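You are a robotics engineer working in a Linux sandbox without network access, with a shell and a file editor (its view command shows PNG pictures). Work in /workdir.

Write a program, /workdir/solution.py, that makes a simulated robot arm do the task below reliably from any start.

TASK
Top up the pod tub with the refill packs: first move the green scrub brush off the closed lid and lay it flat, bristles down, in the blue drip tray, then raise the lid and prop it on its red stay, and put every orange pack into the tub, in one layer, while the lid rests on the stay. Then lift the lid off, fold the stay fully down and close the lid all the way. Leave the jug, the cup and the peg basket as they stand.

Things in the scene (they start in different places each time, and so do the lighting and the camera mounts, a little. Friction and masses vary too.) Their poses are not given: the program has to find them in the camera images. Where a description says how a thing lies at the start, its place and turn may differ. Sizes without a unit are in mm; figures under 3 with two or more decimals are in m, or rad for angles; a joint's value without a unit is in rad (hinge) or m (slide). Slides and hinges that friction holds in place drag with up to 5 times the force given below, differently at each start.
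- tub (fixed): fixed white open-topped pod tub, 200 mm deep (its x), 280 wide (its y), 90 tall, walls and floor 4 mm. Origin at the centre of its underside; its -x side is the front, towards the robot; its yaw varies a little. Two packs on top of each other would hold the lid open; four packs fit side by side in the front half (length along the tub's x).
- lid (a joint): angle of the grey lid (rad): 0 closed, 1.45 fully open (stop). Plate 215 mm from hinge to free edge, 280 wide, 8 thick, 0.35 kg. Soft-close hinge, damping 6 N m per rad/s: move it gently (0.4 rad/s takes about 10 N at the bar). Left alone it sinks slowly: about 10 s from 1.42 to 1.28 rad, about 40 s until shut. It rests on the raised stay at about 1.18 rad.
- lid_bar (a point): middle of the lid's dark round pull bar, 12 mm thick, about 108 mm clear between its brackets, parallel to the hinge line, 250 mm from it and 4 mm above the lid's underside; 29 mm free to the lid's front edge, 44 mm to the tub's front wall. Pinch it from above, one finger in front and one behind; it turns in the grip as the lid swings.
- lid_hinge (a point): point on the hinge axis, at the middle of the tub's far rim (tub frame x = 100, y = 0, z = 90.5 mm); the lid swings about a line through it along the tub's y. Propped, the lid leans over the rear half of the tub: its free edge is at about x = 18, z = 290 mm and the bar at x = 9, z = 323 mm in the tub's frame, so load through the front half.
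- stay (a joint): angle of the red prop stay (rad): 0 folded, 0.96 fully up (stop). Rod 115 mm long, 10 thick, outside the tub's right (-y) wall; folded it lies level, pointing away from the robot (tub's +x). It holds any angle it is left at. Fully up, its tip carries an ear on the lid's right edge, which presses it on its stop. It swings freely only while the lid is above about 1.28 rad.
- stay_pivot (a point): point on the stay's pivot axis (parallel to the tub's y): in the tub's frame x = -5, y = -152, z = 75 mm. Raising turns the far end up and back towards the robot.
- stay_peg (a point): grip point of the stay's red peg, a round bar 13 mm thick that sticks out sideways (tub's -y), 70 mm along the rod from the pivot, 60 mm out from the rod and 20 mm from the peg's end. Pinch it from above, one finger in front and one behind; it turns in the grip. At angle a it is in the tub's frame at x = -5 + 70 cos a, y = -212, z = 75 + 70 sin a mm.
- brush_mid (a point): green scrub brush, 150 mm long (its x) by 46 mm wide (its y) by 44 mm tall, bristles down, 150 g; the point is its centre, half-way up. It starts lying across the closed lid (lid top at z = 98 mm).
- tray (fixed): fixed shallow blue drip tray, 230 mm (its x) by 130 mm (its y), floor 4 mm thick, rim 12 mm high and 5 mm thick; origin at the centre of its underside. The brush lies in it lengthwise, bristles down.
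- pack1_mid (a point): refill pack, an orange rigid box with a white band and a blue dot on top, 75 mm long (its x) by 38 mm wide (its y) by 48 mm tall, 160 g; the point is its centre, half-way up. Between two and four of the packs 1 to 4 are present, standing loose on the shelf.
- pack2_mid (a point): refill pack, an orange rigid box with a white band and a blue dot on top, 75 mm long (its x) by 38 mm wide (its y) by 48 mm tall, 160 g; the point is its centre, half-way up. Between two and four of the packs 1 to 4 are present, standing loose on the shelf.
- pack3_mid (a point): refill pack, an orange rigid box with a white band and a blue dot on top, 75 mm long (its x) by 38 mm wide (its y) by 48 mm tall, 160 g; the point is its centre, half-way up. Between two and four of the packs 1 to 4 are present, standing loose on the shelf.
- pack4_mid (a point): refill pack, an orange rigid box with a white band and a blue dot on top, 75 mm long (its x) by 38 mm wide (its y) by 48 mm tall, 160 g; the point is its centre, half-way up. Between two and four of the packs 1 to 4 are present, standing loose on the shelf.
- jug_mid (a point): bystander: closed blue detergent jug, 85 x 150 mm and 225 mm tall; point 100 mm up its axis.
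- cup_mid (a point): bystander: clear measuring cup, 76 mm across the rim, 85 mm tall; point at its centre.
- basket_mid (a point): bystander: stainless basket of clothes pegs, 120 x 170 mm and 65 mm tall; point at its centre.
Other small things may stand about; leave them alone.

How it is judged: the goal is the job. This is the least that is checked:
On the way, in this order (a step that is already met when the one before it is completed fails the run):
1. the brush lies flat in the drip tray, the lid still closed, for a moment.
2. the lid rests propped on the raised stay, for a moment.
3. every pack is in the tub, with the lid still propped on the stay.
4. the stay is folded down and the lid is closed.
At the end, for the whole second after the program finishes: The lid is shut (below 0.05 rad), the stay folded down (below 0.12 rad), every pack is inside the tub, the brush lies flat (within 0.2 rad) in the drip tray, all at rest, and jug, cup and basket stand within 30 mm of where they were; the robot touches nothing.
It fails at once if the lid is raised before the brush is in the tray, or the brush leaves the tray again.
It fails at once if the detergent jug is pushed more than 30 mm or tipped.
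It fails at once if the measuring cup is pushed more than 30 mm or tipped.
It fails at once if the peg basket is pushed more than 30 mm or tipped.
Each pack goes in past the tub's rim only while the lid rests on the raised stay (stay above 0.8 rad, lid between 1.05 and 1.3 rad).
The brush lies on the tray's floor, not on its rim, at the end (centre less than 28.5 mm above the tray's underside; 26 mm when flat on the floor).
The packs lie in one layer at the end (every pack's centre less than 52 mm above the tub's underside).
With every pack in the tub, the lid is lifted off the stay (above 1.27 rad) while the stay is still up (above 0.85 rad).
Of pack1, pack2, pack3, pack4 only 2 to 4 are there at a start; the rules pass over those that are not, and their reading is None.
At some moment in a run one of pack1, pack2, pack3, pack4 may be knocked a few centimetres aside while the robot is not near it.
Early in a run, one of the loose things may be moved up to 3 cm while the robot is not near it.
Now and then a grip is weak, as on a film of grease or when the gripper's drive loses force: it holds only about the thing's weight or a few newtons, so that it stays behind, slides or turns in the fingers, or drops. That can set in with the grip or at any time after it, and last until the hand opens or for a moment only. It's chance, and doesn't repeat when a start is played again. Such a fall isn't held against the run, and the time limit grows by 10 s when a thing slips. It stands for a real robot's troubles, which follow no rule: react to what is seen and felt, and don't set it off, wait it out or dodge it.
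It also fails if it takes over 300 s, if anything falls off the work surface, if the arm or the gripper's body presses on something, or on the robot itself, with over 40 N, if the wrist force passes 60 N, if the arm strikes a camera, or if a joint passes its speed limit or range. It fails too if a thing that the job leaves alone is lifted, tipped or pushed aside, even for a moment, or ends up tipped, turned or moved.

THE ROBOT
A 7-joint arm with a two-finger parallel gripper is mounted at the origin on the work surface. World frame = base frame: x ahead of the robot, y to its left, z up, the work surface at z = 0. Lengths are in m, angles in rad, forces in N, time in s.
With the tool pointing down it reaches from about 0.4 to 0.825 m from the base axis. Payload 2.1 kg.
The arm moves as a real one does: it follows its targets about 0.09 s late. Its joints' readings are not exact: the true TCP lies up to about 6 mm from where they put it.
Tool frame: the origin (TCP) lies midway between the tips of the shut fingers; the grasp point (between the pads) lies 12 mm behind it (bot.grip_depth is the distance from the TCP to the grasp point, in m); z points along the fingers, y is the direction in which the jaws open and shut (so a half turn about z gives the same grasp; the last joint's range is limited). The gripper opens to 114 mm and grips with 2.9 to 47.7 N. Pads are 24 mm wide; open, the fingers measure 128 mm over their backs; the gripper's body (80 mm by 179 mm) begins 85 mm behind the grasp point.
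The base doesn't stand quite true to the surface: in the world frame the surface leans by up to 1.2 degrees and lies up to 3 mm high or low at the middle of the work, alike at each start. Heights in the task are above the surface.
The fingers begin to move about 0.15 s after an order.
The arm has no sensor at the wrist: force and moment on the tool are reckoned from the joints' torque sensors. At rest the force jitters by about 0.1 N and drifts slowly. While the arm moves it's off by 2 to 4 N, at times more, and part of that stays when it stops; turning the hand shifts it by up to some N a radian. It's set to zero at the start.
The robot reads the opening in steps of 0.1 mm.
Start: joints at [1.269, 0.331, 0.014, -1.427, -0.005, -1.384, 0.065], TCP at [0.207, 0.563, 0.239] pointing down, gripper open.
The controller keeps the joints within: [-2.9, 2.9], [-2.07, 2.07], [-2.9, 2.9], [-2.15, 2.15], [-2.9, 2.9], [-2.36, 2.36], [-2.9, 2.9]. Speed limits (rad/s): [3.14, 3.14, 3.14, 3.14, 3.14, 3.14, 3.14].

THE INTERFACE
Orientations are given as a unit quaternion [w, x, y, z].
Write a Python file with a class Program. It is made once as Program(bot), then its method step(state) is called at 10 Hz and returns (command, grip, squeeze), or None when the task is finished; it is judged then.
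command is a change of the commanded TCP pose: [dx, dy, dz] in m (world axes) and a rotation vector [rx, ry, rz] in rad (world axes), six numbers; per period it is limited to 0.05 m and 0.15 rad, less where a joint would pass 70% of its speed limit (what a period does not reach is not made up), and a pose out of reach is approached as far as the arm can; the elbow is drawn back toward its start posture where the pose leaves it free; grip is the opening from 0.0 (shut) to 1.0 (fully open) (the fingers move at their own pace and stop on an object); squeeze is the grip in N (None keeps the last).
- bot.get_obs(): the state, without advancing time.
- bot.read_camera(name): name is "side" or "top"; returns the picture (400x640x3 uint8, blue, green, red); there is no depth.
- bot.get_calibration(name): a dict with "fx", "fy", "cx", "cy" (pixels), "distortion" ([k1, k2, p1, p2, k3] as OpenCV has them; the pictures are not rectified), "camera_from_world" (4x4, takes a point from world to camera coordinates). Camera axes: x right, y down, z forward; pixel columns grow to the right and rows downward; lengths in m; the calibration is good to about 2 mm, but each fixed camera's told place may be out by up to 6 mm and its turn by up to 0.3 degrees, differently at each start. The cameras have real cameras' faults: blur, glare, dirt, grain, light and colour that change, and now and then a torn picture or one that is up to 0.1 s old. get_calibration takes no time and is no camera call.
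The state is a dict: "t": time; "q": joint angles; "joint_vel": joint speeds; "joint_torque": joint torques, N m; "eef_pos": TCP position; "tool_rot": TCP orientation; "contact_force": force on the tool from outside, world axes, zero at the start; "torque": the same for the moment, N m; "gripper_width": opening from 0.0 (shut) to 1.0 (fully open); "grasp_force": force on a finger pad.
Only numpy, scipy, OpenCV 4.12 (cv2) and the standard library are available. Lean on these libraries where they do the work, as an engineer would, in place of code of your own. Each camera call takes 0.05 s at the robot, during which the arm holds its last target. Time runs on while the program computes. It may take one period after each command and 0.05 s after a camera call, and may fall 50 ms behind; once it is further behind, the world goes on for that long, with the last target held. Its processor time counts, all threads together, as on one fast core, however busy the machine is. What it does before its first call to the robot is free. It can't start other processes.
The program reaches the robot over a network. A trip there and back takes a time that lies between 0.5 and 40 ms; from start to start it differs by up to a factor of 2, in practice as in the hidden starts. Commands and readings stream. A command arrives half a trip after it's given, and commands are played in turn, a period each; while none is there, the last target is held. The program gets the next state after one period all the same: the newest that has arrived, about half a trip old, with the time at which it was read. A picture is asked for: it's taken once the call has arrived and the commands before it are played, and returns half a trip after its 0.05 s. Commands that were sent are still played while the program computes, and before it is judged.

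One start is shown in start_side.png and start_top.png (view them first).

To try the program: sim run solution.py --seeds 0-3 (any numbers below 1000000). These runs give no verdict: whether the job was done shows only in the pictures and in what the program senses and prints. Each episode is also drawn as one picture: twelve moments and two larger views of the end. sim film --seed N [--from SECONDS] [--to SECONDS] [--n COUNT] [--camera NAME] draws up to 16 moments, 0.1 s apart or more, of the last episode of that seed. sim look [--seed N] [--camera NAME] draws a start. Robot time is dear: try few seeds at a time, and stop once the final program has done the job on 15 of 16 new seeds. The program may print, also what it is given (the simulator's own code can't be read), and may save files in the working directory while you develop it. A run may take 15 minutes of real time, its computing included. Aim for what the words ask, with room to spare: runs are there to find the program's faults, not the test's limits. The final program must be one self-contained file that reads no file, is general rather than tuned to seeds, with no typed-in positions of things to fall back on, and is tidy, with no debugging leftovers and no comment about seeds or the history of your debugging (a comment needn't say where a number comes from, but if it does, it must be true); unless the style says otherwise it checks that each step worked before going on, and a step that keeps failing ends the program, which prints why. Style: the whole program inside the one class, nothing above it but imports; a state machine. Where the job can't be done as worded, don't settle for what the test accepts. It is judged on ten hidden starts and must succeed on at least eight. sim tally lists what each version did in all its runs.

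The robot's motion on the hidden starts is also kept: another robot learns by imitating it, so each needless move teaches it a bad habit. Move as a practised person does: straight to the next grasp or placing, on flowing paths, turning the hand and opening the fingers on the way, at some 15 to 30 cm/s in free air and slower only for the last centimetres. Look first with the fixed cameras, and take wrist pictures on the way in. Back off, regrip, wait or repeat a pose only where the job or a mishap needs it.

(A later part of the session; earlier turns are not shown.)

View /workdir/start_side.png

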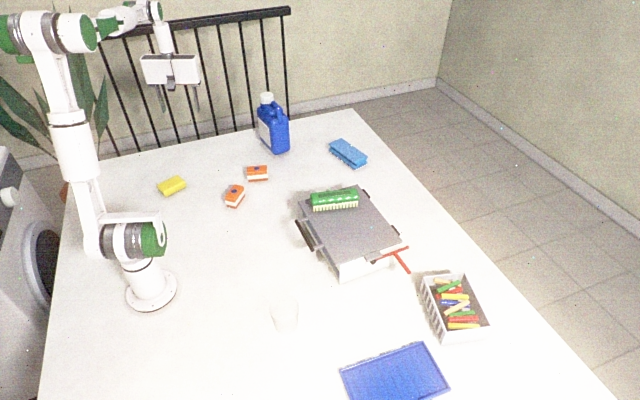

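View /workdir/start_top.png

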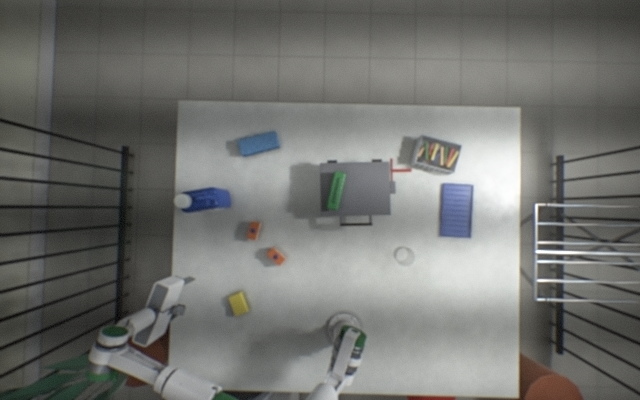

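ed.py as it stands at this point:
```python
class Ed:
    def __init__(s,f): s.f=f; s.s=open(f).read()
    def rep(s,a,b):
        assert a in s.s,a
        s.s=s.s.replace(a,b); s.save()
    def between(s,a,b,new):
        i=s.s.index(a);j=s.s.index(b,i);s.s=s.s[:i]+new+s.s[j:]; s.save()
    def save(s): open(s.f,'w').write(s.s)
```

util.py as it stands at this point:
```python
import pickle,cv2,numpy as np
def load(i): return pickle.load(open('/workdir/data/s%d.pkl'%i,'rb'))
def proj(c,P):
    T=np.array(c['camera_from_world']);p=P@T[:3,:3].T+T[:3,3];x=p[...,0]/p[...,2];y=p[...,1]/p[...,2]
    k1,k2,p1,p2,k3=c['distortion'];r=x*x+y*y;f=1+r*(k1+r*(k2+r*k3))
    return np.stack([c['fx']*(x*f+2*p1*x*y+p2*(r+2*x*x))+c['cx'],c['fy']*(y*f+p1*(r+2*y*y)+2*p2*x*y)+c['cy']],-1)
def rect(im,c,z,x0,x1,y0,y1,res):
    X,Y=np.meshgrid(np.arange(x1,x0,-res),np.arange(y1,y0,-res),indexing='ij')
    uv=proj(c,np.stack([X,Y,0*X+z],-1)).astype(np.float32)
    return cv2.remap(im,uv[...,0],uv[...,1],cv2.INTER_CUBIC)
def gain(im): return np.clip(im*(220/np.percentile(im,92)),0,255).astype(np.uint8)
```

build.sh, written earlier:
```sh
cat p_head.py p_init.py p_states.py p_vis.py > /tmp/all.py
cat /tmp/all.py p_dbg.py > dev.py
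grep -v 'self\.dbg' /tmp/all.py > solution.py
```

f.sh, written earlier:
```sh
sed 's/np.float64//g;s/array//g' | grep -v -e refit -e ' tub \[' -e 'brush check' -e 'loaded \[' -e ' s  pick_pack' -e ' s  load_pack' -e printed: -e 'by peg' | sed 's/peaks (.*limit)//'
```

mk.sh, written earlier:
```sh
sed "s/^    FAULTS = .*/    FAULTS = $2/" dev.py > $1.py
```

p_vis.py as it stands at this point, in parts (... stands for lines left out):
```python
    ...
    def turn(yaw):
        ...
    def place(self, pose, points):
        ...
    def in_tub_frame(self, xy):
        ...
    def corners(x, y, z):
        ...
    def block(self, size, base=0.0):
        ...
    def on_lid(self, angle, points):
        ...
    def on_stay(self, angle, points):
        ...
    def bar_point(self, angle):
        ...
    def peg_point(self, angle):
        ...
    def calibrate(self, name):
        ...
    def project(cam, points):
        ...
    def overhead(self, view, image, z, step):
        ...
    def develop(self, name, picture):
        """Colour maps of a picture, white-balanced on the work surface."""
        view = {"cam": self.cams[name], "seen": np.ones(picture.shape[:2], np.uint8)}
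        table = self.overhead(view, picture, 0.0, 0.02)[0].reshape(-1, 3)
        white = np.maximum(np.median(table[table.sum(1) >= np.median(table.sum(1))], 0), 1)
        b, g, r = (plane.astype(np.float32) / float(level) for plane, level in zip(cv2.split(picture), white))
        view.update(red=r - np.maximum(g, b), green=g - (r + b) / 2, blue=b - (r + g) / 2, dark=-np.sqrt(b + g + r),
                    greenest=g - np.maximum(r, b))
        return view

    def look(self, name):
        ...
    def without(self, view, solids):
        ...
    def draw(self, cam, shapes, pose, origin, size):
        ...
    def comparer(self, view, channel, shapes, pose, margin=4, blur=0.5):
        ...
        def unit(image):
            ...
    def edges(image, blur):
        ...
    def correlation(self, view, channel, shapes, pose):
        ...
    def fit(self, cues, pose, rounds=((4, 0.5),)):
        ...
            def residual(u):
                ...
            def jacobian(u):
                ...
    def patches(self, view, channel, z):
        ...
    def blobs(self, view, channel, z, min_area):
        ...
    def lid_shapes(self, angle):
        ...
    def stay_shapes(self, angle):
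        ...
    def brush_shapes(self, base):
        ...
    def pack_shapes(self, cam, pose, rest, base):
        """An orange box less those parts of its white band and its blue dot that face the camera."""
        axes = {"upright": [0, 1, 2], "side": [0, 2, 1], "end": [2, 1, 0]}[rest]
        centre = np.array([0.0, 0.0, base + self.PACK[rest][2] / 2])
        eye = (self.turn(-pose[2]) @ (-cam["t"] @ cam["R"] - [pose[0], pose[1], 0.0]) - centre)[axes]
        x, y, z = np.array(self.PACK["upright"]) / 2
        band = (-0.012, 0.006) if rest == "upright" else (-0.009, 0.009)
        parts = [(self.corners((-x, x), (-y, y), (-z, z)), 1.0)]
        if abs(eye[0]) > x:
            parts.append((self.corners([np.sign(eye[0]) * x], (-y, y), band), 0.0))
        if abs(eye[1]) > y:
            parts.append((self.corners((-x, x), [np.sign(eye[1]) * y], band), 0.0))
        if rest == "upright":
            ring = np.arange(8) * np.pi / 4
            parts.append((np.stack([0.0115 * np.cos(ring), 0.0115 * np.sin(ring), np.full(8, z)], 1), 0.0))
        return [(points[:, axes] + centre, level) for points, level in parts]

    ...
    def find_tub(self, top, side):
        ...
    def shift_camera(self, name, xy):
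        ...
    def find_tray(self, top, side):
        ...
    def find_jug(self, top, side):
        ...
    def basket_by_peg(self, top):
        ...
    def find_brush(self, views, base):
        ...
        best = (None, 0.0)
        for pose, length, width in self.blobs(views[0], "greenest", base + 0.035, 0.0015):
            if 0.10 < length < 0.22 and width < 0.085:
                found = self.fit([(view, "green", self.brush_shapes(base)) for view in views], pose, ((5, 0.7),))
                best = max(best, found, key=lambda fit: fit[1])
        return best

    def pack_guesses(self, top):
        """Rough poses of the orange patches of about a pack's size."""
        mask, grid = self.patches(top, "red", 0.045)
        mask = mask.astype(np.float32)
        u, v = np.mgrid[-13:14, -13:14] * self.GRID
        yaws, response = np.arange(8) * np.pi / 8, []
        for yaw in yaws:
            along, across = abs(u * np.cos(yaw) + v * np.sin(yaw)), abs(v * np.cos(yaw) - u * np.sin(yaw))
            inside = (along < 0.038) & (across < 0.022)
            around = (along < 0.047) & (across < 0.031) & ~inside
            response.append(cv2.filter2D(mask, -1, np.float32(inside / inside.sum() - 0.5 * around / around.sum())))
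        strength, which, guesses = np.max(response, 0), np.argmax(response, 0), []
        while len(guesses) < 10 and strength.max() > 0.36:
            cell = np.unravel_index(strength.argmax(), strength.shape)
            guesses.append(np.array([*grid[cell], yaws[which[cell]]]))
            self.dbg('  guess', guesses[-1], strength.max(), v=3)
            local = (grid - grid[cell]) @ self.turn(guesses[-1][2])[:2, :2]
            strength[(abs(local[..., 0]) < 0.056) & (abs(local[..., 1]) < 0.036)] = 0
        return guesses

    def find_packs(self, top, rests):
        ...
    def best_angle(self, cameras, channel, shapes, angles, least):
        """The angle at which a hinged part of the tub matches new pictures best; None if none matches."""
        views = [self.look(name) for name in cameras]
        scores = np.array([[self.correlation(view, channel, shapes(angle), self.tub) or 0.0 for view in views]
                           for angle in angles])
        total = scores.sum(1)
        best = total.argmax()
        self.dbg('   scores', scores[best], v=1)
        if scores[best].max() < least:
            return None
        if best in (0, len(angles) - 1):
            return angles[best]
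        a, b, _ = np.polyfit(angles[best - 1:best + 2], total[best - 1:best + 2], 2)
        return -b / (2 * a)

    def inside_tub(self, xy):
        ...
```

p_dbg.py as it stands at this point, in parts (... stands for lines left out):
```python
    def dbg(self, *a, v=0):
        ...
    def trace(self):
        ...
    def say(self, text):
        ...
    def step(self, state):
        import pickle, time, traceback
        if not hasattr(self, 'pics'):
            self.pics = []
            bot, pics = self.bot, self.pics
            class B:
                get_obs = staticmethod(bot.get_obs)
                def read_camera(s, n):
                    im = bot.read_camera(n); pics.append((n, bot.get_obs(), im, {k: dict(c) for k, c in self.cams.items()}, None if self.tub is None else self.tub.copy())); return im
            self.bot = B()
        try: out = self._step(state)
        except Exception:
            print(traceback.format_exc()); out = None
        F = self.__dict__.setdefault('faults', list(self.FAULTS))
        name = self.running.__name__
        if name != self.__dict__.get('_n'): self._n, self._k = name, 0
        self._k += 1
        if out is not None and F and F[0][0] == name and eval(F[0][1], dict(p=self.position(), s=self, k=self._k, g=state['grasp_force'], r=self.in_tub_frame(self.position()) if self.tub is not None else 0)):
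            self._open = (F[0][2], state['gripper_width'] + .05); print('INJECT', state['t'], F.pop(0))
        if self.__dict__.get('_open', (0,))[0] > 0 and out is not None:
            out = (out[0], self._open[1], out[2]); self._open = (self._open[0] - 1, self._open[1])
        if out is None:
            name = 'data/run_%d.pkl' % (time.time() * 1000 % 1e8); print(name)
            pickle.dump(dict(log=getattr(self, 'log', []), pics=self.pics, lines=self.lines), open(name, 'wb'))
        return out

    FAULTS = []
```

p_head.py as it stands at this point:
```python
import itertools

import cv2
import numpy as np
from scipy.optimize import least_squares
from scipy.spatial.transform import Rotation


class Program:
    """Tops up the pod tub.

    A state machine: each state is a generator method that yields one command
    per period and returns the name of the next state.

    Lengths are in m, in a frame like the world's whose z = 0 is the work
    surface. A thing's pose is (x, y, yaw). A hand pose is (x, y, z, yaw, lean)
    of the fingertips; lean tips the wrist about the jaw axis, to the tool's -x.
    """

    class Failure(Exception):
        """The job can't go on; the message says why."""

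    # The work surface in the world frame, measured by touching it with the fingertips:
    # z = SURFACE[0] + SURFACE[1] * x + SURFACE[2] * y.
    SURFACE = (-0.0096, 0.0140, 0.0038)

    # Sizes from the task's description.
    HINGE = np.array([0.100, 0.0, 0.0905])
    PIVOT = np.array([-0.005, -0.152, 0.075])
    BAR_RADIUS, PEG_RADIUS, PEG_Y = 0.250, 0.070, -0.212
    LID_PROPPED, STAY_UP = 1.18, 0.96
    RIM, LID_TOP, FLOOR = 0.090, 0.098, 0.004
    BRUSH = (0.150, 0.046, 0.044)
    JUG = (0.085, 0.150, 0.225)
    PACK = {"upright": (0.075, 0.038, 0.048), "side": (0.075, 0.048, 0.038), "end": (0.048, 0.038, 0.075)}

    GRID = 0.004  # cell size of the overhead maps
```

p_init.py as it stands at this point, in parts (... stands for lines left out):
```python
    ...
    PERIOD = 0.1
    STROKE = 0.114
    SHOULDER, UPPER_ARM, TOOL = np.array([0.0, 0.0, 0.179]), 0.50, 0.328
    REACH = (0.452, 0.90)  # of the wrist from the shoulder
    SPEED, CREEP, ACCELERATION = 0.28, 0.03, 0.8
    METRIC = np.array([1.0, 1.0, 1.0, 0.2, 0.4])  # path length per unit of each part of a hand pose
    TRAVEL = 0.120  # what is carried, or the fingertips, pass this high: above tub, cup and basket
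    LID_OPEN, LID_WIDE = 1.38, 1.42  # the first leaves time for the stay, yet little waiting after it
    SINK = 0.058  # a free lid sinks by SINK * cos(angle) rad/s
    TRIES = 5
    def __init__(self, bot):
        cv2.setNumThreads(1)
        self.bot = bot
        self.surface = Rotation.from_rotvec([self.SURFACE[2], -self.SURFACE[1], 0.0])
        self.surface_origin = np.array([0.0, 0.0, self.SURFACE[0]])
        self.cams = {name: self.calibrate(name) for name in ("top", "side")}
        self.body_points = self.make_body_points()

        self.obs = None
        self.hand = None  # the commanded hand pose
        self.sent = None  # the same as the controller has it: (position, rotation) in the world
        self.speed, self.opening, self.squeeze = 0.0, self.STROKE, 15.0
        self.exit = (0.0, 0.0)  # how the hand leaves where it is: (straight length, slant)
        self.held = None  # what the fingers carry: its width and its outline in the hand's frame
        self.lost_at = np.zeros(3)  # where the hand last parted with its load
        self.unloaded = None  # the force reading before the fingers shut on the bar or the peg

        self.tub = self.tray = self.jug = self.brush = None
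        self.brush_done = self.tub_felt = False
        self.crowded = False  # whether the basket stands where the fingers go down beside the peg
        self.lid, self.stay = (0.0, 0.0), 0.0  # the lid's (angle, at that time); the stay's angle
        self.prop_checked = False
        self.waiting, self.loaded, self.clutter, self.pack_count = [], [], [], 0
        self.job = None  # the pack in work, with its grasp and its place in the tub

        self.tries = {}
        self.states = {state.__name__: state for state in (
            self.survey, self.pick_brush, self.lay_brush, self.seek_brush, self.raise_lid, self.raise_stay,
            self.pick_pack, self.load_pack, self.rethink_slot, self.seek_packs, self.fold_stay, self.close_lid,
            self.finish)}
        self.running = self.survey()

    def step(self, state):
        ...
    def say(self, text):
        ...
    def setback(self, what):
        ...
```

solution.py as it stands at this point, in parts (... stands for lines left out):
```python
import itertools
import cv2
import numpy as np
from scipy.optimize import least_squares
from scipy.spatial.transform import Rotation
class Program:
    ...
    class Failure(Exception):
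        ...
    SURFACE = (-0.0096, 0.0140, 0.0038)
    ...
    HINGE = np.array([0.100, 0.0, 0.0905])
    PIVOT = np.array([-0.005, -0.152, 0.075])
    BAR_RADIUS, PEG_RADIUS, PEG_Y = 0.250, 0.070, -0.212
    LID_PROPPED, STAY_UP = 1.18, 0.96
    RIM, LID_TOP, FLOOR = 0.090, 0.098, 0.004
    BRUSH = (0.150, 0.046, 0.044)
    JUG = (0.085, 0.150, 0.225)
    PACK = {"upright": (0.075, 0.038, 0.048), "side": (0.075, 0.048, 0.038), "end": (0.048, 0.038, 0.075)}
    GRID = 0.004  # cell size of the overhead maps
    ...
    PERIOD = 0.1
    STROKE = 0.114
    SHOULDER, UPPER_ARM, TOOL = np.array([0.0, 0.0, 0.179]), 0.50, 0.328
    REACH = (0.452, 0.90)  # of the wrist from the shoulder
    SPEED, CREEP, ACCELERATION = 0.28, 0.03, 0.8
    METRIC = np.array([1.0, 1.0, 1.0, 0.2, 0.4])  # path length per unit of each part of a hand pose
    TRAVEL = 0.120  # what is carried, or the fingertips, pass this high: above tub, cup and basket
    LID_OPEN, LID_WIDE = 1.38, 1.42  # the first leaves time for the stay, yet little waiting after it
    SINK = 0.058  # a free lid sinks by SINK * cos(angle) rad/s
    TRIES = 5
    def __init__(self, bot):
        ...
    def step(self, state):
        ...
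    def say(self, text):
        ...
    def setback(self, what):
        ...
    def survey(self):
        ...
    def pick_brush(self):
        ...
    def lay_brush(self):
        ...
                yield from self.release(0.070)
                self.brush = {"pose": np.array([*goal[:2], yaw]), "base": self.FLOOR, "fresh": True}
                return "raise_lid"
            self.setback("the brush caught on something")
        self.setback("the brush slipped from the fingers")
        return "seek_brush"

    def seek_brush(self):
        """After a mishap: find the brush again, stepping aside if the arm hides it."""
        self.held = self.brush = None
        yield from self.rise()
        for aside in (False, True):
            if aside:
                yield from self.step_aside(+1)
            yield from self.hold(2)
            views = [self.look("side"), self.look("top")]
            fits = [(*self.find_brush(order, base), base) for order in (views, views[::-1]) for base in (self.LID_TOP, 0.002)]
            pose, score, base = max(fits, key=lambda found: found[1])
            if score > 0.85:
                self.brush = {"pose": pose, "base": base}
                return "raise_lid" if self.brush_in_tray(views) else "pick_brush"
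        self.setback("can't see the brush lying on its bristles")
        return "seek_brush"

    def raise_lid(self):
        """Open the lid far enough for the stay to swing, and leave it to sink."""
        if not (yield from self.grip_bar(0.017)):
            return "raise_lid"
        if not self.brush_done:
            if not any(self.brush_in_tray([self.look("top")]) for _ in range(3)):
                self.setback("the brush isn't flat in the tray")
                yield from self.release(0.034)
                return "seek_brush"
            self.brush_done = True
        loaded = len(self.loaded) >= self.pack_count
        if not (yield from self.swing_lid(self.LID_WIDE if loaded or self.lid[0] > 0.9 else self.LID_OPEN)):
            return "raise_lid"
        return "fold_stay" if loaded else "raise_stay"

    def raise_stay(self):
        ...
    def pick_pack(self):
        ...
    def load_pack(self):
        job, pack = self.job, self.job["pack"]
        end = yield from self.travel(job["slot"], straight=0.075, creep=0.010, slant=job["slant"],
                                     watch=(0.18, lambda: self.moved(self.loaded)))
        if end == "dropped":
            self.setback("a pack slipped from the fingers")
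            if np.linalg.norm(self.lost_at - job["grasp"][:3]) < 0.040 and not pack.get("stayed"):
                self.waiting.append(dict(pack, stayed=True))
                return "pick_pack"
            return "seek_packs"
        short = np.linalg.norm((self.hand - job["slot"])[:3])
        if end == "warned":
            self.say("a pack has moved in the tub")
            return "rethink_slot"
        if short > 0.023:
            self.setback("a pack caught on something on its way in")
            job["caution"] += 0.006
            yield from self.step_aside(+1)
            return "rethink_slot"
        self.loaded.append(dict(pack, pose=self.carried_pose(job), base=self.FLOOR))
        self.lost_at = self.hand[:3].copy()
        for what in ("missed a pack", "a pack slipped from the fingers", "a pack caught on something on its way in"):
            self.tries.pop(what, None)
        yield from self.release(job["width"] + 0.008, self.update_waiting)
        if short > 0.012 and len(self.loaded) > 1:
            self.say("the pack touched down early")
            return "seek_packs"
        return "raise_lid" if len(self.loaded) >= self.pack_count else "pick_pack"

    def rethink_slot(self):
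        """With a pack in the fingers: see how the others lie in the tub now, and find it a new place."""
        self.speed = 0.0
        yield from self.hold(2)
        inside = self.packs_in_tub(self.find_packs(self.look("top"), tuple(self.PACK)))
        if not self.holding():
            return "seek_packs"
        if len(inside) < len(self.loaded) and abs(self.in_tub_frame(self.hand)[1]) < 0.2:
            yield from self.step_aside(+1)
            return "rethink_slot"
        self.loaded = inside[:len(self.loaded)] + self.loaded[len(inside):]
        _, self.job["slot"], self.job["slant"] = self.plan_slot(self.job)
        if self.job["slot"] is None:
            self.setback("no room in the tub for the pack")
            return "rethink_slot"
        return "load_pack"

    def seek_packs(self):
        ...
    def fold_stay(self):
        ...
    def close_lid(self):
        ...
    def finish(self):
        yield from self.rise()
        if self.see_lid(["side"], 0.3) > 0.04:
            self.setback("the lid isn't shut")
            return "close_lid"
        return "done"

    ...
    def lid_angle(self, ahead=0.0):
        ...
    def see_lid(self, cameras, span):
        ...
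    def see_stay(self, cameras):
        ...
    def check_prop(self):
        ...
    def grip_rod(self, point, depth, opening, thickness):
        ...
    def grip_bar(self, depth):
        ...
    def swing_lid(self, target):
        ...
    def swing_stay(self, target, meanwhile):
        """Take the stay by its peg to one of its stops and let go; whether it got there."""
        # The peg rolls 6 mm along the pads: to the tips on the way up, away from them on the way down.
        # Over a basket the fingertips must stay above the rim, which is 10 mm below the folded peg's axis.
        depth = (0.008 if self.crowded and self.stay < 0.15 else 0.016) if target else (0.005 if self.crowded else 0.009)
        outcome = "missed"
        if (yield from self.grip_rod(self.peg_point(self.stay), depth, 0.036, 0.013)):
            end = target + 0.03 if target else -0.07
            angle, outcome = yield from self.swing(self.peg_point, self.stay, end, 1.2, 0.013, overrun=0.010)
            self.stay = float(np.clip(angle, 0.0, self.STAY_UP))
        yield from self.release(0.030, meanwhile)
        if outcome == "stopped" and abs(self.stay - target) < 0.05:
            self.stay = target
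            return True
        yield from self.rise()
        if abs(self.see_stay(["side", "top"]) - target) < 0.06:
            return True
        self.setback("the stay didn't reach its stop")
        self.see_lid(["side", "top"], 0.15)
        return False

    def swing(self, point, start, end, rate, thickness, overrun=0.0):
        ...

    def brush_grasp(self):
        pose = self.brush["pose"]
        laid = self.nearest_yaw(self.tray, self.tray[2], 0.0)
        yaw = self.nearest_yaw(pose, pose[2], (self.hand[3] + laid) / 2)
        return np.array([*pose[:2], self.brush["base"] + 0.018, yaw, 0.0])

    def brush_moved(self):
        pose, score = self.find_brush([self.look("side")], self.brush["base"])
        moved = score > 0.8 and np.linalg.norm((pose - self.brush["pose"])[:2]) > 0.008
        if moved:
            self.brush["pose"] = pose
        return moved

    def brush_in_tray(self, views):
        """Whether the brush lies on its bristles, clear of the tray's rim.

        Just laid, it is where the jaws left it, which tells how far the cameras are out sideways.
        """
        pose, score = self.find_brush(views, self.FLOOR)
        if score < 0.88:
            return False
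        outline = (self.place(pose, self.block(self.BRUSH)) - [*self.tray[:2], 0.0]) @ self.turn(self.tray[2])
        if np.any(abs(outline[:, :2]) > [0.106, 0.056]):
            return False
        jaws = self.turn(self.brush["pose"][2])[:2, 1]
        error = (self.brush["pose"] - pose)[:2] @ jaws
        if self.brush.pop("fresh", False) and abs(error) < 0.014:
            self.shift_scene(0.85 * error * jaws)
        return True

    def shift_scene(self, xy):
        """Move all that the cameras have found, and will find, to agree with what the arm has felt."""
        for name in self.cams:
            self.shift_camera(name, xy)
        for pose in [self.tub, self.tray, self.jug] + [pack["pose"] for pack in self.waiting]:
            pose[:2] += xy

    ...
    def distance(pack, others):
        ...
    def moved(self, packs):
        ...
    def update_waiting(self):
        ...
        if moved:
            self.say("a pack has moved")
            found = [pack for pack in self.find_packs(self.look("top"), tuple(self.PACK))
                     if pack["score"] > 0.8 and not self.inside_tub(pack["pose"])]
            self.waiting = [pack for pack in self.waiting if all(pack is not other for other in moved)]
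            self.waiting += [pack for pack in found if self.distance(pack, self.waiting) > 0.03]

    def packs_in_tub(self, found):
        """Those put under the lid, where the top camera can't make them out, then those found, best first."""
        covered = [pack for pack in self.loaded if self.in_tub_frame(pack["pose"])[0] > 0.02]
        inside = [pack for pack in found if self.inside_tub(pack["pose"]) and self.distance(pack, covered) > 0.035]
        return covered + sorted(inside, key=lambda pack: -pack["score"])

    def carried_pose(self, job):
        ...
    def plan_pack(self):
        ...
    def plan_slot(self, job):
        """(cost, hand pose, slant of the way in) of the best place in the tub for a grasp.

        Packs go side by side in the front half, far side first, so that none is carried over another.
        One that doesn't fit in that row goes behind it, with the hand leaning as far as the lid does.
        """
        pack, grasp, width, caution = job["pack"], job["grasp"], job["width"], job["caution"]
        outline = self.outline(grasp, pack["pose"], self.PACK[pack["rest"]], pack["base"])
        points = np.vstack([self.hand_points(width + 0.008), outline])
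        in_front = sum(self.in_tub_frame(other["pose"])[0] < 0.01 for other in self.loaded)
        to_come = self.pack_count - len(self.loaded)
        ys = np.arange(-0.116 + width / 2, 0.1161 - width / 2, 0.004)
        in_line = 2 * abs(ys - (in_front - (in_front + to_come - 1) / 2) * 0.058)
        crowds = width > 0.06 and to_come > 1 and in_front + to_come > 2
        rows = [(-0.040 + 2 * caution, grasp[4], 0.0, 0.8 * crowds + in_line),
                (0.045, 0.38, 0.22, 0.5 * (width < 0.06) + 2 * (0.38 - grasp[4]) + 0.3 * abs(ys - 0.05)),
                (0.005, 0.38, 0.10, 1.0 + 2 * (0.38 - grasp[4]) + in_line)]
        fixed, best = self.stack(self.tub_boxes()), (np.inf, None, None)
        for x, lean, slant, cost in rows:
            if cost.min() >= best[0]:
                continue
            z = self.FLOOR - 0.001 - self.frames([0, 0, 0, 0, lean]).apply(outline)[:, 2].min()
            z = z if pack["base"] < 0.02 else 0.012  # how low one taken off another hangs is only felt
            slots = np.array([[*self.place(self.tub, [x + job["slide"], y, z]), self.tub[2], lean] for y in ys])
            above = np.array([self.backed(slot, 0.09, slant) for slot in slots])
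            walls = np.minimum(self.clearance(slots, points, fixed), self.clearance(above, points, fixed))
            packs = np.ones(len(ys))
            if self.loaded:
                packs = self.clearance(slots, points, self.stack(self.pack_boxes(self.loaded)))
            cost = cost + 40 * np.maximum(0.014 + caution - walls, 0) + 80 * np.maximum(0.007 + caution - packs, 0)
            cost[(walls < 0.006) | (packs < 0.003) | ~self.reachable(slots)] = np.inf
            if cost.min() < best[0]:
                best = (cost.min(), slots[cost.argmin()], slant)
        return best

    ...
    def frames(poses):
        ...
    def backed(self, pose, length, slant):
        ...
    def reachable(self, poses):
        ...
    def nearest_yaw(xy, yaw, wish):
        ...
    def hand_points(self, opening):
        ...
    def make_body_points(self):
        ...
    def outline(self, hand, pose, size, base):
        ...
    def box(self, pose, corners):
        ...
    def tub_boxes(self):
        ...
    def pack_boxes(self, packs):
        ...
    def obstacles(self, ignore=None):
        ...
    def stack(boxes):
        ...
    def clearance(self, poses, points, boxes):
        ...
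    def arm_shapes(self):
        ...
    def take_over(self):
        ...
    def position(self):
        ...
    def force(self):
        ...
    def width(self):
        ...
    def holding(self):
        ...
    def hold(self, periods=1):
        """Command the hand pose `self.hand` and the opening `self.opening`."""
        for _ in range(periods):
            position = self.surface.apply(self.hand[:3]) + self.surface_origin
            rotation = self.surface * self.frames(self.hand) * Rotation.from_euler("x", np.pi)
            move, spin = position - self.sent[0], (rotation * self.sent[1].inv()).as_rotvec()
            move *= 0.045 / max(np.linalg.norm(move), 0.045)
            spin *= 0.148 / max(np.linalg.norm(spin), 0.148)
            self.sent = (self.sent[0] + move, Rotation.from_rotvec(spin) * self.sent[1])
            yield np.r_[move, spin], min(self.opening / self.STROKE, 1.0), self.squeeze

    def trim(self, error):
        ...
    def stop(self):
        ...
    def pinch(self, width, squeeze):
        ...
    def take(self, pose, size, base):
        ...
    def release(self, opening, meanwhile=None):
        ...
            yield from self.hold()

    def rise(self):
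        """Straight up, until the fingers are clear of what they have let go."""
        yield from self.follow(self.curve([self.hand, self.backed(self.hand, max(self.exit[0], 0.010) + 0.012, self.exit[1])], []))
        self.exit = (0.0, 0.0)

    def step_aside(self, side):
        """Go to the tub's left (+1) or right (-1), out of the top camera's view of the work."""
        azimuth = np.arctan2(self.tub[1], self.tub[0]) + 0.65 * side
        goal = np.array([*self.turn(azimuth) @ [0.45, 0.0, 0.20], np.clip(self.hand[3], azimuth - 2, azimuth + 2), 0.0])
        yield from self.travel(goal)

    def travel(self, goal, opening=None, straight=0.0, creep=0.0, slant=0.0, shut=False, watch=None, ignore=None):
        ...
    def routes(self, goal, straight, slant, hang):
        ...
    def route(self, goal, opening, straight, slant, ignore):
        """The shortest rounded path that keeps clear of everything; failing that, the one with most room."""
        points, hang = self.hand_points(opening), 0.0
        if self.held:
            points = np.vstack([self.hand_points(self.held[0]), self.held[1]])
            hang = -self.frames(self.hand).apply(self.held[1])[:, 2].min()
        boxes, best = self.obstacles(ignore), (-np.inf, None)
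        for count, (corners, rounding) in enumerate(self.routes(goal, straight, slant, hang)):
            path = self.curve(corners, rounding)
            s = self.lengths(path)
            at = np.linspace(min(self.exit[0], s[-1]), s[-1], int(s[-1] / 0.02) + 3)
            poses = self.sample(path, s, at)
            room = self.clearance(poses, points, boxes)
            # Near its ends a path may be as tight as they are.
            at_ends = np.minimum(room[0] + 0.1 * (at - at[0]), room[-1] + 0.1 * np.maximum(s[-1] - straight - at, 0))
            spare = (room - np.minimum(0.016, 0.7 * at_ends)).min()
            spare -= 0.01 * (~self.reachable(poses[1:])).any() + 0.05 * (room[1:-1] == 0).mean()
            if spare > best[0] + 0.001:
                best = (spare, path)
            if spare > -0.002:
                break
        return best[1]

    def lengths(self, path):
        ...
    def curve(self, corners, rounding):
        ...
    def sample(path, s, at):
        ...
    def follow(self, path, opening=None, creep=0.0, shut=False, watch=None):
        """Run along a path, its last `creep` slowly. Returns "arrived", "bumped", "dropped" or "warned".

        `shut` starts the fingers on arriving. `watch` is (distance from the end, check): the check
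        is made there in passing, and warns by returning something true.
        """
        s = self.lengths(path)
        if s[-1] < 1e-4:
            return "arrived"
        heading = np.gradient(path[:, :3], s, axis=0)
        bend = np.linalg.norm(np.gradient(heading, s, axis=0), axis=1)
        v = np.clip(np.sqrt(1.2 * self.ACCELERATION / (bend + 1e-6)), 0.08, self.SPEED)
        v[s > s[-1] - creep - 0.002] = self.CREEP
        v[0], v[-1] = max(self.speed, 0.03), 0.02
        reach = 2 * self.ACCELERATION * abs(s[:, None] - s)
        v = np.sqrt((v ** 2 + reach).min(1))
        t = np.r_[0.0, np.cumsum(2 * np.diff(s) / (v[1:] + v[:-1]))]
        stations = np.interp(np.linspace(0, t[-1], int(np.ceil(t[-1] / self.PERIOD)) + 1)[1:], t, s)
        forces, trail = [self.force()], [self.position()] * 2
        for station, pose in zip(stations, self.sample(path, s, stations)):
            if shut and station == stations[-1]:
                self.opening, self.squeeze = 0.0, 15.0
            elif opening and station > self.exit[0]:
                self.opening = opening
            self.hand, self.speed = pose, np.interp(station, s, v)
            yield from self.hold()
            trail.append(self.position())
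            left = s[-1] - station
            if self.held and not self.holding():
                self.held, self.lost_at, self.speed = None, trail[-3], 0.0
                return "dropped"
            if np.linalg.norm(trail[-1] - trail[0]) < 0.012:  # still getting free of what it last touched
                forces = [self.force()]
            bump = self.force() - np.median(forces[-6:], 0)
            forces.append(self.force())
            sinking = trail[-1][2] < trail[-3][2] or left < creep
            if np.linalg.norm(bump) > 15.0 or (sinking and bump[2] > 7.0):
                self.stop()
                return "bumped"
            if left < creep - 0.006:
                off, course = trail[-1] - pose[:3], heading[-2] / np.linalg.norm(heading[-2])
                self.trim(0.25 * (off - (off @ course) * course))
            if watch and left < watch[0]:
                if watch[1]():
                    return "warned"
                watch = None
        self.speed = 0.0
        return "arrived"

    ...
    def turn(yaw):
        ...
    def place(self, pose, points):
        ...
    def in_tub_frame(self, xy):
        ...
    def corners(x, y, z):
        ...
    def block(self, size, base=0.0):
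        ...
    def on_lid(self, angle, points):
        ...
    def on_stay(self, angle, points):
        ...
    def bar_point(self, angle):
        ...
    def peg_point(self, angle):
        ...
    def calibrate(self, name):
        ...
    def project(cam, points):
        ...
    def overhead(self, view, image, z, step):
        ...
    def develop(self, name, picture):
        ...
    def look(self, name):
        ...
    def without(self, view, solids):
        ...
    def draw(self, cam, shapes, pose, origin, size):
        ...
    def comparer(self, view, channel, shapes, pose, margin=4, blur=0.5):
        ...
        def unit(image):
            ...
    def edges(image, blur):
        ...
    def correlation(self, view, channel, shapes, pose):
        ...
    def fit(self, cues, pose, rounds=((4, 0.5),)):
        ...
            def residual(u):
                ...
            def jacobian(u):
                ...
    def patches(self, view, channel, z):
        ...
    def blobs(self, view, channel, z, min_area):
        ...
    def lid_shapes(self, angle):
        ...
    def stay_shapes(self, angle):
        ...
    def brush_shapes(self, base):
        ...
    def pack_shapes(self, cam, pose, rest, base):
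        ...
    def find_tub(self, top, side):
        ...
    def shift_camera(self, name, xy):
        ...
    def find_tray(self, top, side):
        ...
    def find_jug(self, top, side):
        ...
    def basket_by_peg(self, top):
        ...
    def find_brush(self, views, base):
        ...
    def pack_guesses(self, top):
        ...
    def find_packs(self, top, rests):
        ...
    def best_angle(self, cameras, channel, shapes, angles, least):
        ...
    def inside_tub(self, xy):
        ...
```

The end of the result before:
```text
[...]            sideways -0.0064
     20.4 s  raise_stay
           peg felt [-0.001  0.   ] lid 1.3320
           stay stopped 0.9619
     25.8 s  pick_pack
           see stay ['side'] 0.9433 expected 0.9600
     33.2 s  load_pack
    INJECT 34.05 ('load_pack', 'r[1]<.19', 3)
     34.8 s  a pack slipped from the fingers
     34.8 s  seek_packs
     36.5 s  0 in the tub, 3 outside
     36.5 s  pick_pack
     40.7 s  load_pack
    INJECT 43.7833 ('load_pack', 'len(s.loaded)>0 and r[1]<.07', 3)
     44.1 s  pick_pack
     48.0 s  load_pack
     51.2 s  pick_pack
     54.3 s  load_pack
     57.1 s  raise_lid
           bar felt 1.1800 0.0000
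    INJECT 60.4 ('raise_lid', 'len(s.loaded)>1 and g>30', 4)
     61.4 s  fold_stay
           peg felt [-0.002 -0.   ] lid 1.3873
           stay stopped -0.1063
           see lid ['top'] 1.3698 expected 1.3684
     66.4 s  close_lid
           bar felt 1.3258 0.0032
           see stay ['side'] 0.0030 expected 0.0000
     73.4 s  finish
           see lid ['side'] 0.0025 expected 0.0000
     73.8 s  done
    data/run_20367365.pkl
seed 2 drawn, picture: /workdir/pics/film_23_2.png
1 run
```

```bash
cd /workdir; python3 - <<'E'
from ed import Ed
e=Ed('p_vis.py')
e.between("        views = [self.look(name) for name in cameras]","        if best in (0",'''        total, models = np.zeros(len(angles)), [shapes(angle) for angle in angles]
        for view in map(self.look, cameras):
            scores = [self.correlation(view, channel, model, self.tub) for model in models]
            self.dbg('   scores', scores.count(None), max(s or 0 for s in scores), v=1)
            if None not in scores and max(scores) > least:
                total += scores
        if not total.any():
            return None
        best = total.argmax()
''')
e=Ed('p_states.py')
e.rep('''        end = yield from self.travel(job["slot"], straight=0.075, creep=0.010, slant=job["slant"],
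                                     watch=(0.18, lambda: self.moved(self.loaded)))''','''        watch = None if job.get("rethought") else (0.18, lambda: self.moved(self.front_row()))
        end = yield from self.travel(job["slot"], straight=0.075, creep=0.010, slant=job["slant"], watch=watch)''')
e.rep("        self.speed = 0.0\n        yield from self.hold(2)\n        inside","        self.speed, self.job[\"rethought\"] = 0.0, True\n        yield from self.hold(2)\n        inside")
e.rep('''sum(self.in_tub_frame(other["pose"])[0] < 0.01 for other in self.loaded)''','len(self.front_row())')
e.rep('''    def packs_in_tub(''','''    def front_row(self):
        return [pack for pack in self.loaded if self.in_tub_frame(pack["pose"])[0] <= 0.02]

    def packs_in_tub(''')
e.rep('job["grasp"][:3]) < 0.040','job["grasp"][:3]) < 0.055')
e.rep('''        yield from self.rise()
        if abs(self.see_stay(["side", "top"]) - target) < 0.06:
            return True
        self.setback("the stay didn't reach its stop")
''','''        self.setback("the stay didn't reach its stop")
        yield from self.rise(0.06)
        self.stay = float(np.clip(self.stay, 0.1, self.STAY_UP - 0.1)) if outcome == "arrived" else self.stay
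        self.see_stay(["side", "top"])
''')
e.between("    def rise(","    def step_aside",'''    def rise(self, height=0.040):
        """Straight up, clear of what the fingers have let go."""
        yield from self.follow(self.curve([self.hand, self.backed(self.hand, height, 0.0)], []))
        self.exit = (0.0, 0.0)

''')
e.rep('''        if self.see_lid(["side"], 0.3) > 0.04:''','''        if self.see_lid(["side"], 0.2) > 0.04 and self.see_lid(["side"], 0.4) > 0.04:''')
e.between("    def brush_moved","        outline = (self.place(pose, self.block(self.BRUSH))",'''    def brush_moved(self):
        """Whether two side pictures in a row show the brush somewhere else; if so, note where."""
        for _ in range(2):
            pose, score = self.find_brush([self.look("side")], self.brush["base"])
            if score < 0.8 or np.linalg.norm((pose - self.brush["pose"])[:2]) < 0.008:
                return False
        self.brush["pose"] = pose
        return True

    def brush_in_tray(self, pose, score):
        """Whether a brush that was found lies on its bristles, clear of the tray's rim."""
        self.dbg('brush check', pose, score, self.brush)
        if score < 0.88:
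            return False
''')
e.between("        if np.any(abs(outline[:, :2]) > [0.106","    def shift_scene",'''        return bool(np.all(abs(outline[:, :2]) < [0.106, 0.056]))

    def check_brush(self):
        """Whether the brush is seen in the tray.

        Just laid, it is where the jaws left it, which tells how far the cameras are out sideways.
        """
        for _ in range(3):
            pose, score = self.find_brush([self.look("top")], self.FLOOR)
            if self.brush_in_tray(pose, score):
                jaws = self.turn(self.brush["pose"][2])[:2, 1]
                error = (self.brush["pose"] - pose)[:2] @ jaws
                self.dbg('sideways', error)
                if self.brush.get("fresh") and abs(error) < 0.014:
                    self.shift_scene(0.85 * error * jaws)
                return True
        return False

''')
e.rep('''if not any(self.brush_in_tray([self.look("top")]) for _ in range(3)):''','if not self.check_brush():')
e.rep('''"raise_lid" if self.brush_in_tray(views) else''','''"raise_lid" if base < 0.05 and self.brush_in_tray(pose, score) else''')
e.rep("for count, (corners, rounding) in enumerate(self.routes(goal, straight, slant, hang)):","for corners, rounding in self.routes(goal, straight, slant, hang):")
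e.rep("'  route', count, ","'  route', ")
e=Ed('p_dbg.py');e.rep("state['gripper_width'] + .05","state['gripper_width'] + (.05 if len(F[0]) < 4 else F[0][3])")
E
sh build.sh
sh mk.sh fa "[('lay_brush','p[1]<s.tub[1]-.09',3),('raise_lid','g>30',5),('raise_lid','g>30 and p[2]>.2',5,.3),('raise_stay','g>10',5),('load_pack','len(s.loaded)>0 and r[1]<.10 and p[2]>.1',4,.15),('fold_stay','g>10',7),('close_lid','g>30 and p[2]<.25',6,.3)]"
sim run fa.py --seeds 6 | sed 's/np.float64//g;s/array//g' | grep -v -e 'see lid .*side.\] 1.2'; python3 -c "
from util import *
import glob
for i in range(12):
  d=load(i)
  for n in('top','side'):
    a=np.array(d['img'][n]).astype(np.float32).mean(3);a=np.array([cv2.blur(x,(3,3)) for x in a]);m=np.median(a,0)
    e=(abs(a-m)>25).sum((1,2))
    if e.max()>50: print(i,n,e)
"
```

```text
seed 6: ran (17.3 s, 0.22 s of it while the program computed)
  peaks (forces smoothed over 0.04 s; joint_speed as a share of its limit): {'wrist_N': 3.91, 'joint_speed': 0.43}
  printed:
           tub [ 0.573 -0.003 -0.011] 0.6992 [ 5.488  8.818 -1.35 ] 0.7741 0.4925
           by peg 0.0315
      0.6 s  2 packs to load
      0.6 s  pick_brush
      4.9 s  lay_brush
    INJECT 5.7167 ('lay_brush', 'p[1]<s.tub[1]-.09', 3)
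      6.4 s  the brush slipped from the fingers
      6.4 s  seek_brush
           seek brush [(None, 0.0, 0.098), (None, 0.0, 0.002), (None, 0.0, 0.098), (None, 0.0, 0.002)]
           seek brush [(None, 0.0, 0.098), (None, 0.0, 0.002), (None, 0.0, 0.098), (None, 0.0, 0.002)]
      9.9 s  can't see the brush lying on its bristles
      9.9 s  seek_brush
           seek brush [(None, 0.0, 0.098), (None, 0.0, 0.002), (None, 0.0, 0.098), (None, 0.0, 0.002)]
           seek brush [(None, 0.0, 0.098), (None, 0.0, 0.002), (None, 0.0, 0.098), (None, 0.0, 0.002)]
     11.4 s  can't see the brush lying on its bristles
     11.4 s  seek_brush
           seek brush [(None, 0.0, 0.098), (None, 0.0, 0.002), (None, 0.0, 0.098), (None, 0.0, 0.002)]
           seek brush [(None, 0.0, 0.098), (None, 0.0, 0.002), (None, 0.0, 0.098), (None, 0.0, 0.002)]
     12.9 s  can't see the brush lying on its bristles
     12.9 s  seek_brush
           seek brush [(None, 0.0, 0.098), (None, 0.0, 0.002), (None, 0.0, 0.098), (None, 0.0, 0.002)]
           seek brush [(None, 0.0, 0.098), (None, 0.0, 0.002), (None, 0.0, 0.098), (None, 0.0, 0.002)]
     14.4 s  can't see the brush lying on its bristles
     14.4 s  seek_brush
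           seek brush [(None, 0.0, 0.098), (None, 0.0, 0.002), (None, 0.0, 0.098), (None, 0.0, 0.002)]
           seek brush [(None, 0.0, 0.098), (None, 0.0, 0.002), (None, 0.0, 0.098), (None, 0.0, 0.002)]
     15.8 s  giving up: can't see the brush lying on its bristles, 5 times
    data/run_20471370.pkl
seed 6 drawn, picture: /workdir/pics/film_24_6.png
1 run
10 side [19583     0     0]
```

```bash
cd /workdir; python3 -c "
from util import *
r=pickle.load(open('data/run_20471370.pkl','rb'))
a=[cv2.resize(gain(x[2])[s],(720,480),interpolation=cv2.INTER_CUBIC) for x,s in ((r['pics'][-2],np.s_[180:340,300:540]),(r['pics'][-1],np.s_[130:250,330:510]))]
cv2.imwrite('/tmp/a.png',np.vstack([np.hstack(a),np.hstack([cv2.resize(i,(720,450)) for i in load(10)['img']['side'][:2]])]))"
```

View /tmp/a.png

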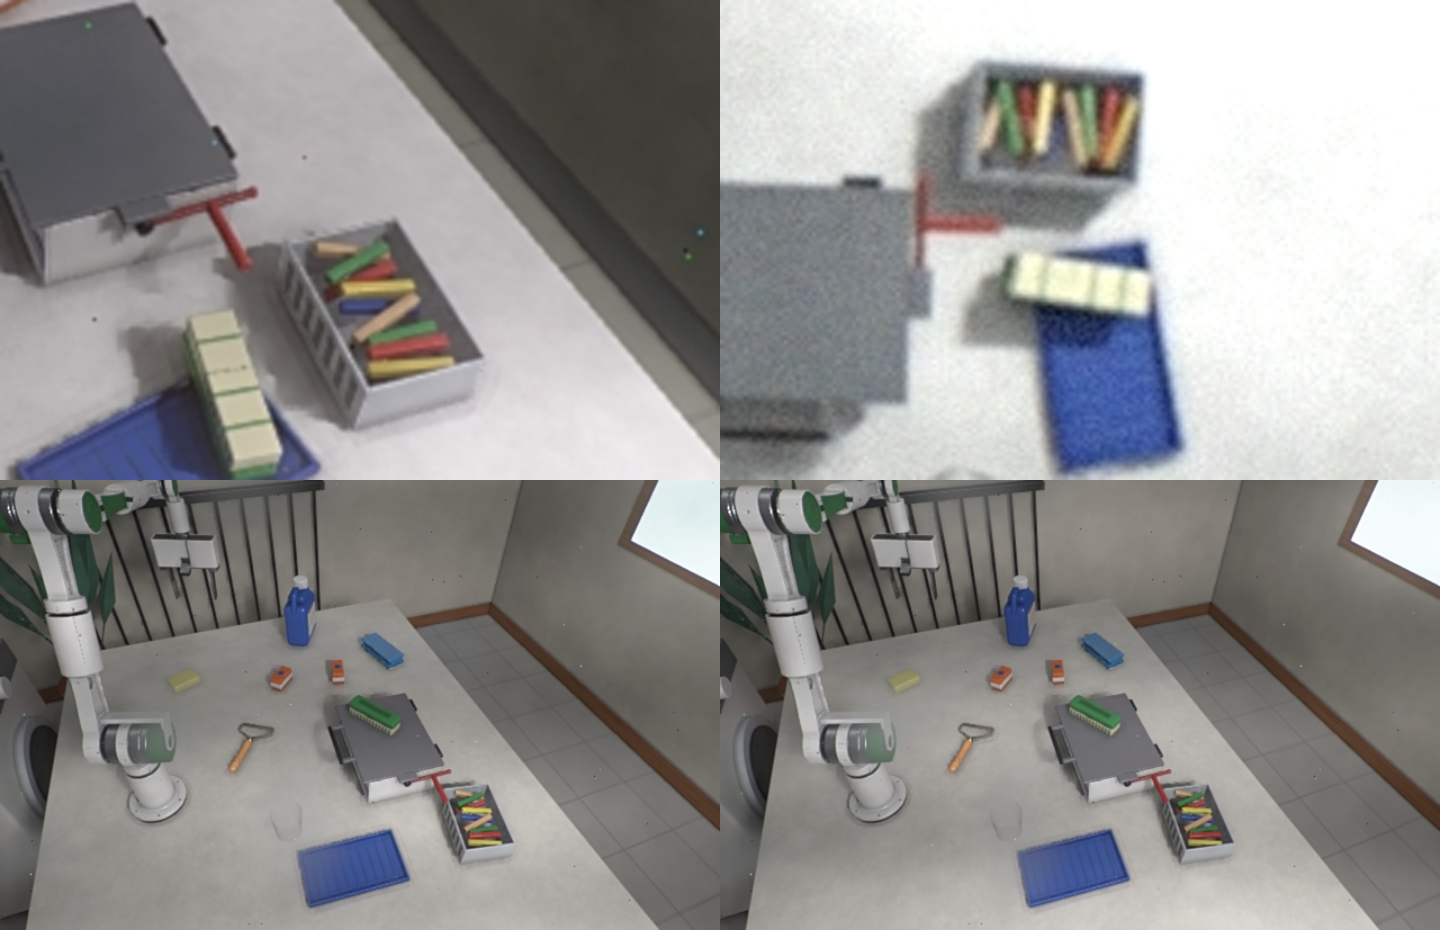

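```bash
cd /workdir; python3 - <<'E'
from ed import Ed
e=Ed('p_vis.py')
e.rep("greenest=g - np.maximum(r, b))","greenest=g - np.maximum(r, b), cream=np.minimum(g - b, 3 * g - 2 * r - b))")
e.rep('''    def pack_guesses(''','''    def find_tipped_brush(self, top, side):
        """A brush that isn't on its bristles, or None. Its `bristles` face its +y (1), its -y (-1) or up (0)."""
        best = (None, 0.0, 0.7)
        for base in (self.LID_TOP, 0.002):
            for pose, length, width in self.blobs(top, "cream", base + 0.035, 0.003):
                if 0.12 < length < 0.19 and width < 0.075:
                    cues = [(view, "cream", [(self.block(self.BRUSH, base), 1.0)]) for view in (top, side)]
                    pose, score = self.fit(cues, pose, ((5, 1.0),))
                    self.dbg('tipped', pose, base, score)
                    best = max(best, (pose, base, score), key=lambda fit: fit[2])
        pose, base, _ = best
        if pose is None:
            return None
        scores = {}
        for bristles in (1, -1, 0):
            if bristles:
                back = self.corners((-0.074, 0.074), (-0.022 * bristles, 0.0), (base, base + 0.046))
                tufts = self.corners((-0.070, 0.070), (0.002 * bristles, 0.022 * bristles), (base + 0.003, base + 0.043))
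            else:
                back, tufts = self.block((0.148, 0.046, 0.022), base), self.block((0.140, 0.040, 0.020), base + 0.024)
            scores[bristles] = 0.0
            for view in (top, side):
                shapes = sorted([(back, 1.0), (tufts, 0.0)],
                                key=lambda shape: -(view["cam"]["R"] @ self.place(pose, shape[0].mean(0)))[2])
                scores[bristles] += self.correlation(view, "greenest", shapes, pose) or 0.0
        self.dbg('bristles', scores)
        return {"pose": pose, "base": base, "bristles": max(scores, key=scores.get)}

    def pack_guesses(''')
e.rep('''{"upright": [0, 1, 2], "side"''','''{"upright": [0, 1, 2], "inverted": [0, 1, 2], "side"''')
e=Ed('p_head.py')
e.rep('''PACK = {"upright": (0.075, 0.038, 0.048), "side": (0.075, 0.048, 0.038), "end": (0.048, 0.038, 0.075)}''','''PACK = {"upright": (0.075, 0.038, 0.048), "inverted": (0.075, 0.038, 0.048),
            "side": (0.075, 0.048, 0.038), "end": (0.048, 0.038, 0.075)}''')
e=Ed('p_states.py')
e.rep('''self.brush["base"])
        return "lay_brush"
''','''self.brush["base"])
        return "turn_brush" if "bristles" in self.brush else "lay_brush"
''')
e.rep('''    def seek_brush(''','''    def turn_brush(self):
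        """Give a tipped brush a quarter turn: set it on an edge on the lid, rolled well over, and let it fall."""
        self.setback("the brush isn't on its bristles")
        side = self.brush["bristles"] * np.sign(np.cos(self.hand[3] - self.brush["pose"][2])) or -1.0
        hang, roll = self.hand[2] - self.brush["base"], 1.0
        self.brush = None
        start = np.array([*self.tub[:2], self.LID_TOP + hang + 0.030, self.tub[2], 0.0])
        if (yield from self.travel(start)) != "arrived":
            yield from self.release(0.070)
            return "seek_brush"
        down = start - [0, 0, 0.028 + hang * (1 - np.cos(roll)) - 0.023 * np.sin(roll), 0, 0]
        yield from self.roll_to(down, -side * roll)
        yield from self.hold(2)
        yield from self.release(self.width() + 0.012)
        clear = down + [*self.turn(self.tub[2]) @ [0.0, side * np.sin(roll), np.cos(roll)] * 0.06, 0, 0]
        yield from self.follow(self.curve([down, clear], []))
        yield from self.roll_to(clear + [0, 0, 0.03, 0, 0], 0.0)
        return "seek_brush"

    def seek_brush(''')
e.rep('''            if score > 0.85:
                self.brush = {"pose": pose, "base": base}
                return "raise_lid" if base < 0.05 and self.brush_in_tray(pose, score) else "pick_brush"
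        self.setback("can't see the brush lying on its bristles")
''','''            if score > 0.88:
                self.brush = {"pose": pose, "base": base}
                return "raise_lid" if base < 0.05 and self.brush_in_tray(pose, score) else "pick_brush"
        self.brush = self.find_tipped_brush(*views[::-1])
        if self.brush:
            return "pick_brush"
        self.setback("can't find the brush")
''')
e.rep('''self.brush["base"] + 0.018, yaw''','''self.brush["base"] + (0.026 if "bristles" in self.brush else 0.018), yaw''')
e.rep("            if score < 0.8 or np.linalg.norm((pose - self.brush","            if score < 0.88 or np.linalg.norm((pose - self.brush")
e.rep('Rotation.from_euler("x", np.pi)','Rotation.from_euler("x", np.pi + self.roll)')
e.rep('''    def step_aside(''','''    def roll_to(self, goal, roll):
        """Roll the hand about the tool's x while it moves to a pose."""
        start, before = self.hand, self.roll
        for u in (1 - np.cos(np.linspace(0, np.pi, 18)[1:])) / 2:
            self.hand, self.roll = start + u * (goal - start), before + u * (roll - before)
            yield from self.hold()

    def step_aside(''')
e=Ed('p_init.py')
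e.rep("self.lay_brush, self.seek_brush, self.raise_lid, self.raise_stay,\n            self.pick_pack, self.load_pack, self.rethink_slot, self.seek_packs, self.fold_stay, self.close_lid,\n            self.finish)}","self.lay_brush, self.turn_brush, self.seek_brush, self.raise_lid,\n            self.raise_stay, self.pick_pack, self.load_pack, self.rethink_slot, self.seek_packs, self.fold_stay,\n            self.close_lid, self.finish)}")
e.rep("        self.sent = None","        self.roll = 0.0  # about the tool's x; only for turning a tipped brush\n        self.sent = None")
E
sh build.sh; python3 -c "
from util import *
import dev
r=pickle.load(open('data/run_20471370.pkl','rb'))
p=dev.Program.__new__(dev.Program);p.dbg=lambda *a,v=0:print(a);p.cams=r['pics'][-1][3]
print(p.find_tipped_brush(p.develop('top',r['pics'][-1][2]),p.develop('side',r['pics'][-2][2])))"
sh mk.sh fa "[('lay_brush','p[1]<s.tub[1]-.09',3),('raise_lid','g>30',5),('raise_lid','g>30 and p[2]>.2',5,.3),('raise_stay','g>10',5),('load_pack','len(s.loaded)>0 and r[1]<.10 and p[2]>.1',4,.15),('fold_stay','g>10',7),('close_lid','g>30 and p[2]<.25',6,.3)]"
sim run fa.py --seeds 6 | sed 's/np.float64//g;s/array//g' | grep -v -e 'see lid .*side.\] 1.2'
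```

```text
('tipped', array([0.77916394, 0.71561548, 3.11169674]), 0.098, np.float64(0.44994170420912605))
('tipped', array([ 0.57206678, -0.29315627,  1.54189688]), 0.098, np.float64(0.5933245265894889))
('tipped', array([ 0.40100548, -0.69153145,  3.11487599]), 0.098, np.float64(0.6657717974857291))
('tipped', array([ 0.58411082, -0.31481738,  1.41172824]), 0.002, np.float64(0.8039957763815024))
('bristles', {1: np.float32(0.46940285), -1: np.float32(0.6840821), 0: np.float32(0.5937147)})
{'pose': array([ 0.58411082, -0.31481738,  1.41172824]), 'base': 0.002, 'bristles': -1}
seed 6: ran (17.72 s, 0.63 s of it while the program computed)
  peaks (forces smoothed over 0.04 s; joint_speed as a share of its limit): {'wrist_N': 3.91, 'joint_speed': 0.43}
  printed:
           tub [ 0.573 -0.003 -0.011] 0.6992 [ 5.488  8.818 -1.35 ] 0.7741 0.4925
           by peg 0.0315
      0.6 s  2 packs to load
      0.6 s  pick_brush
      4.9 s  lay_brush
    INJECT 5.7167 ('lay_brush', 'p[1]<s.tub[1]-.09', 3)
      6.4 s  the brush slipped from the fingers
      6.4 s  seek_brush
           seek brush [(None, 0.0, 0.098), (None, 0.0, 0.002), (None, 0.0, 0.098), (None, 0.0, 0.002)]
           seek brush [(([ 0.512, -0.262,  0.925]), 0.4983771583427239, 0.098), (([ 0.544, -0.209,  0.979]), 0.558781720434916, 0.002), (None, 0.0, 0.098), (None, 0.0, 0.002)]
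           tipped [0.766 0.716 0.003] 0.0980 0.5019
           tipped [ 0.383 -0.693  0.046] 0.0980 0.5634
           tipped [ 0.188 -0.708  0.298] 0.0980 0.5839
      9.9 s  can't find the brush
      9.9 s  seek_brush
           seek brush [(([ 0.512, -0.262,  0.925]), 0.4978538208218576, 0.098), (([ 0.545, -0.208,  0.975]), 0.5527678514779416, 0.002), (None, 0.0, 0.098), (None, 0.0, 0.002)]
           seek brush [(([ 0.512, -0.262,  0.923]), 0.5016153350091339, 0.098), (([ 0.545, -0.209,  0.976]), 0.5385660661949624, 0.002), (None, 0.0, 0.098), (None, 0.0, 0.002)]
           tipped [0.838 0.716 3.127] 0.0980 0.5679
           tipped [ 0.379 -0.691  0.039] 0.0980 0.6254
     11.6 s  can't find the brush
     11.6 s  seek_brush
           seek brush [(([ 0.512, -0.262,  0.924]), 0.4959055719037805, 0.098), (([ 0.545, -0.209,  0.978]), 0.5538343241153663, 0.002), (None, 0.0, 0.098), (None, 0.0, 0.002)]
           seek brush [(([ 0.513, -0.262,  0.924]), 0.5006947423344497, 0.098), (([ 0.546, -0.208,  0.993]), 0.5599889622886471, 0.002), (None, 0.0, 0.098), (None, 0.0, 0.002)]
           tipped [ 0.717 -0.713  3.495] 0.0980 0.4740
     13.1 s  can't find the brush
     13.1 s  seek_brush
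           seek brush [(([ 0.512, -0.262,  0.923]), 0.4909545179100674, 0.098), (([ 0.545, -0.208,  0.999]), 0.562216686394092, 0.002), (None, 0.0, 0.098), (None, 0.0, 0.002)]
           seek brush [(([ 0.513, -0.262,  0.92 ]), 0.4985290811478733, 0.098), (([ 0.545, -0.209,  0.976]), 0.5404076945489079, 0.002), (None, 0.0, 0.098), (None, 0.0, 0.002)]
     14.7 s  can't find the brush
     14.7 s  seek_brush
           seek brush [(([ 0.513, -0.262,  0.916]), 0.49872826358429256, 0.098), (([ 0.545, -0.209,  0.975]), 0.5610201076865964, 0.002), (None, 0.0, 0.098), (None, 0.0, 0.002)]
           seek brush [(([ 0.512, -0.262,  0.916]), 0.507215236067954, 0.098), (([ 0.544, -0.209,  0.977]), 0.5576527683673319, 0.002), (None, 0.0, 0.098), (None, 0.0, 0.002)]
     16.2 s  giving up: can't find the brush, 5 times
    data/run_20589793.pkl
seed 6 drawn, picture: /workdir/pics/film_25_6.png
1 run
```

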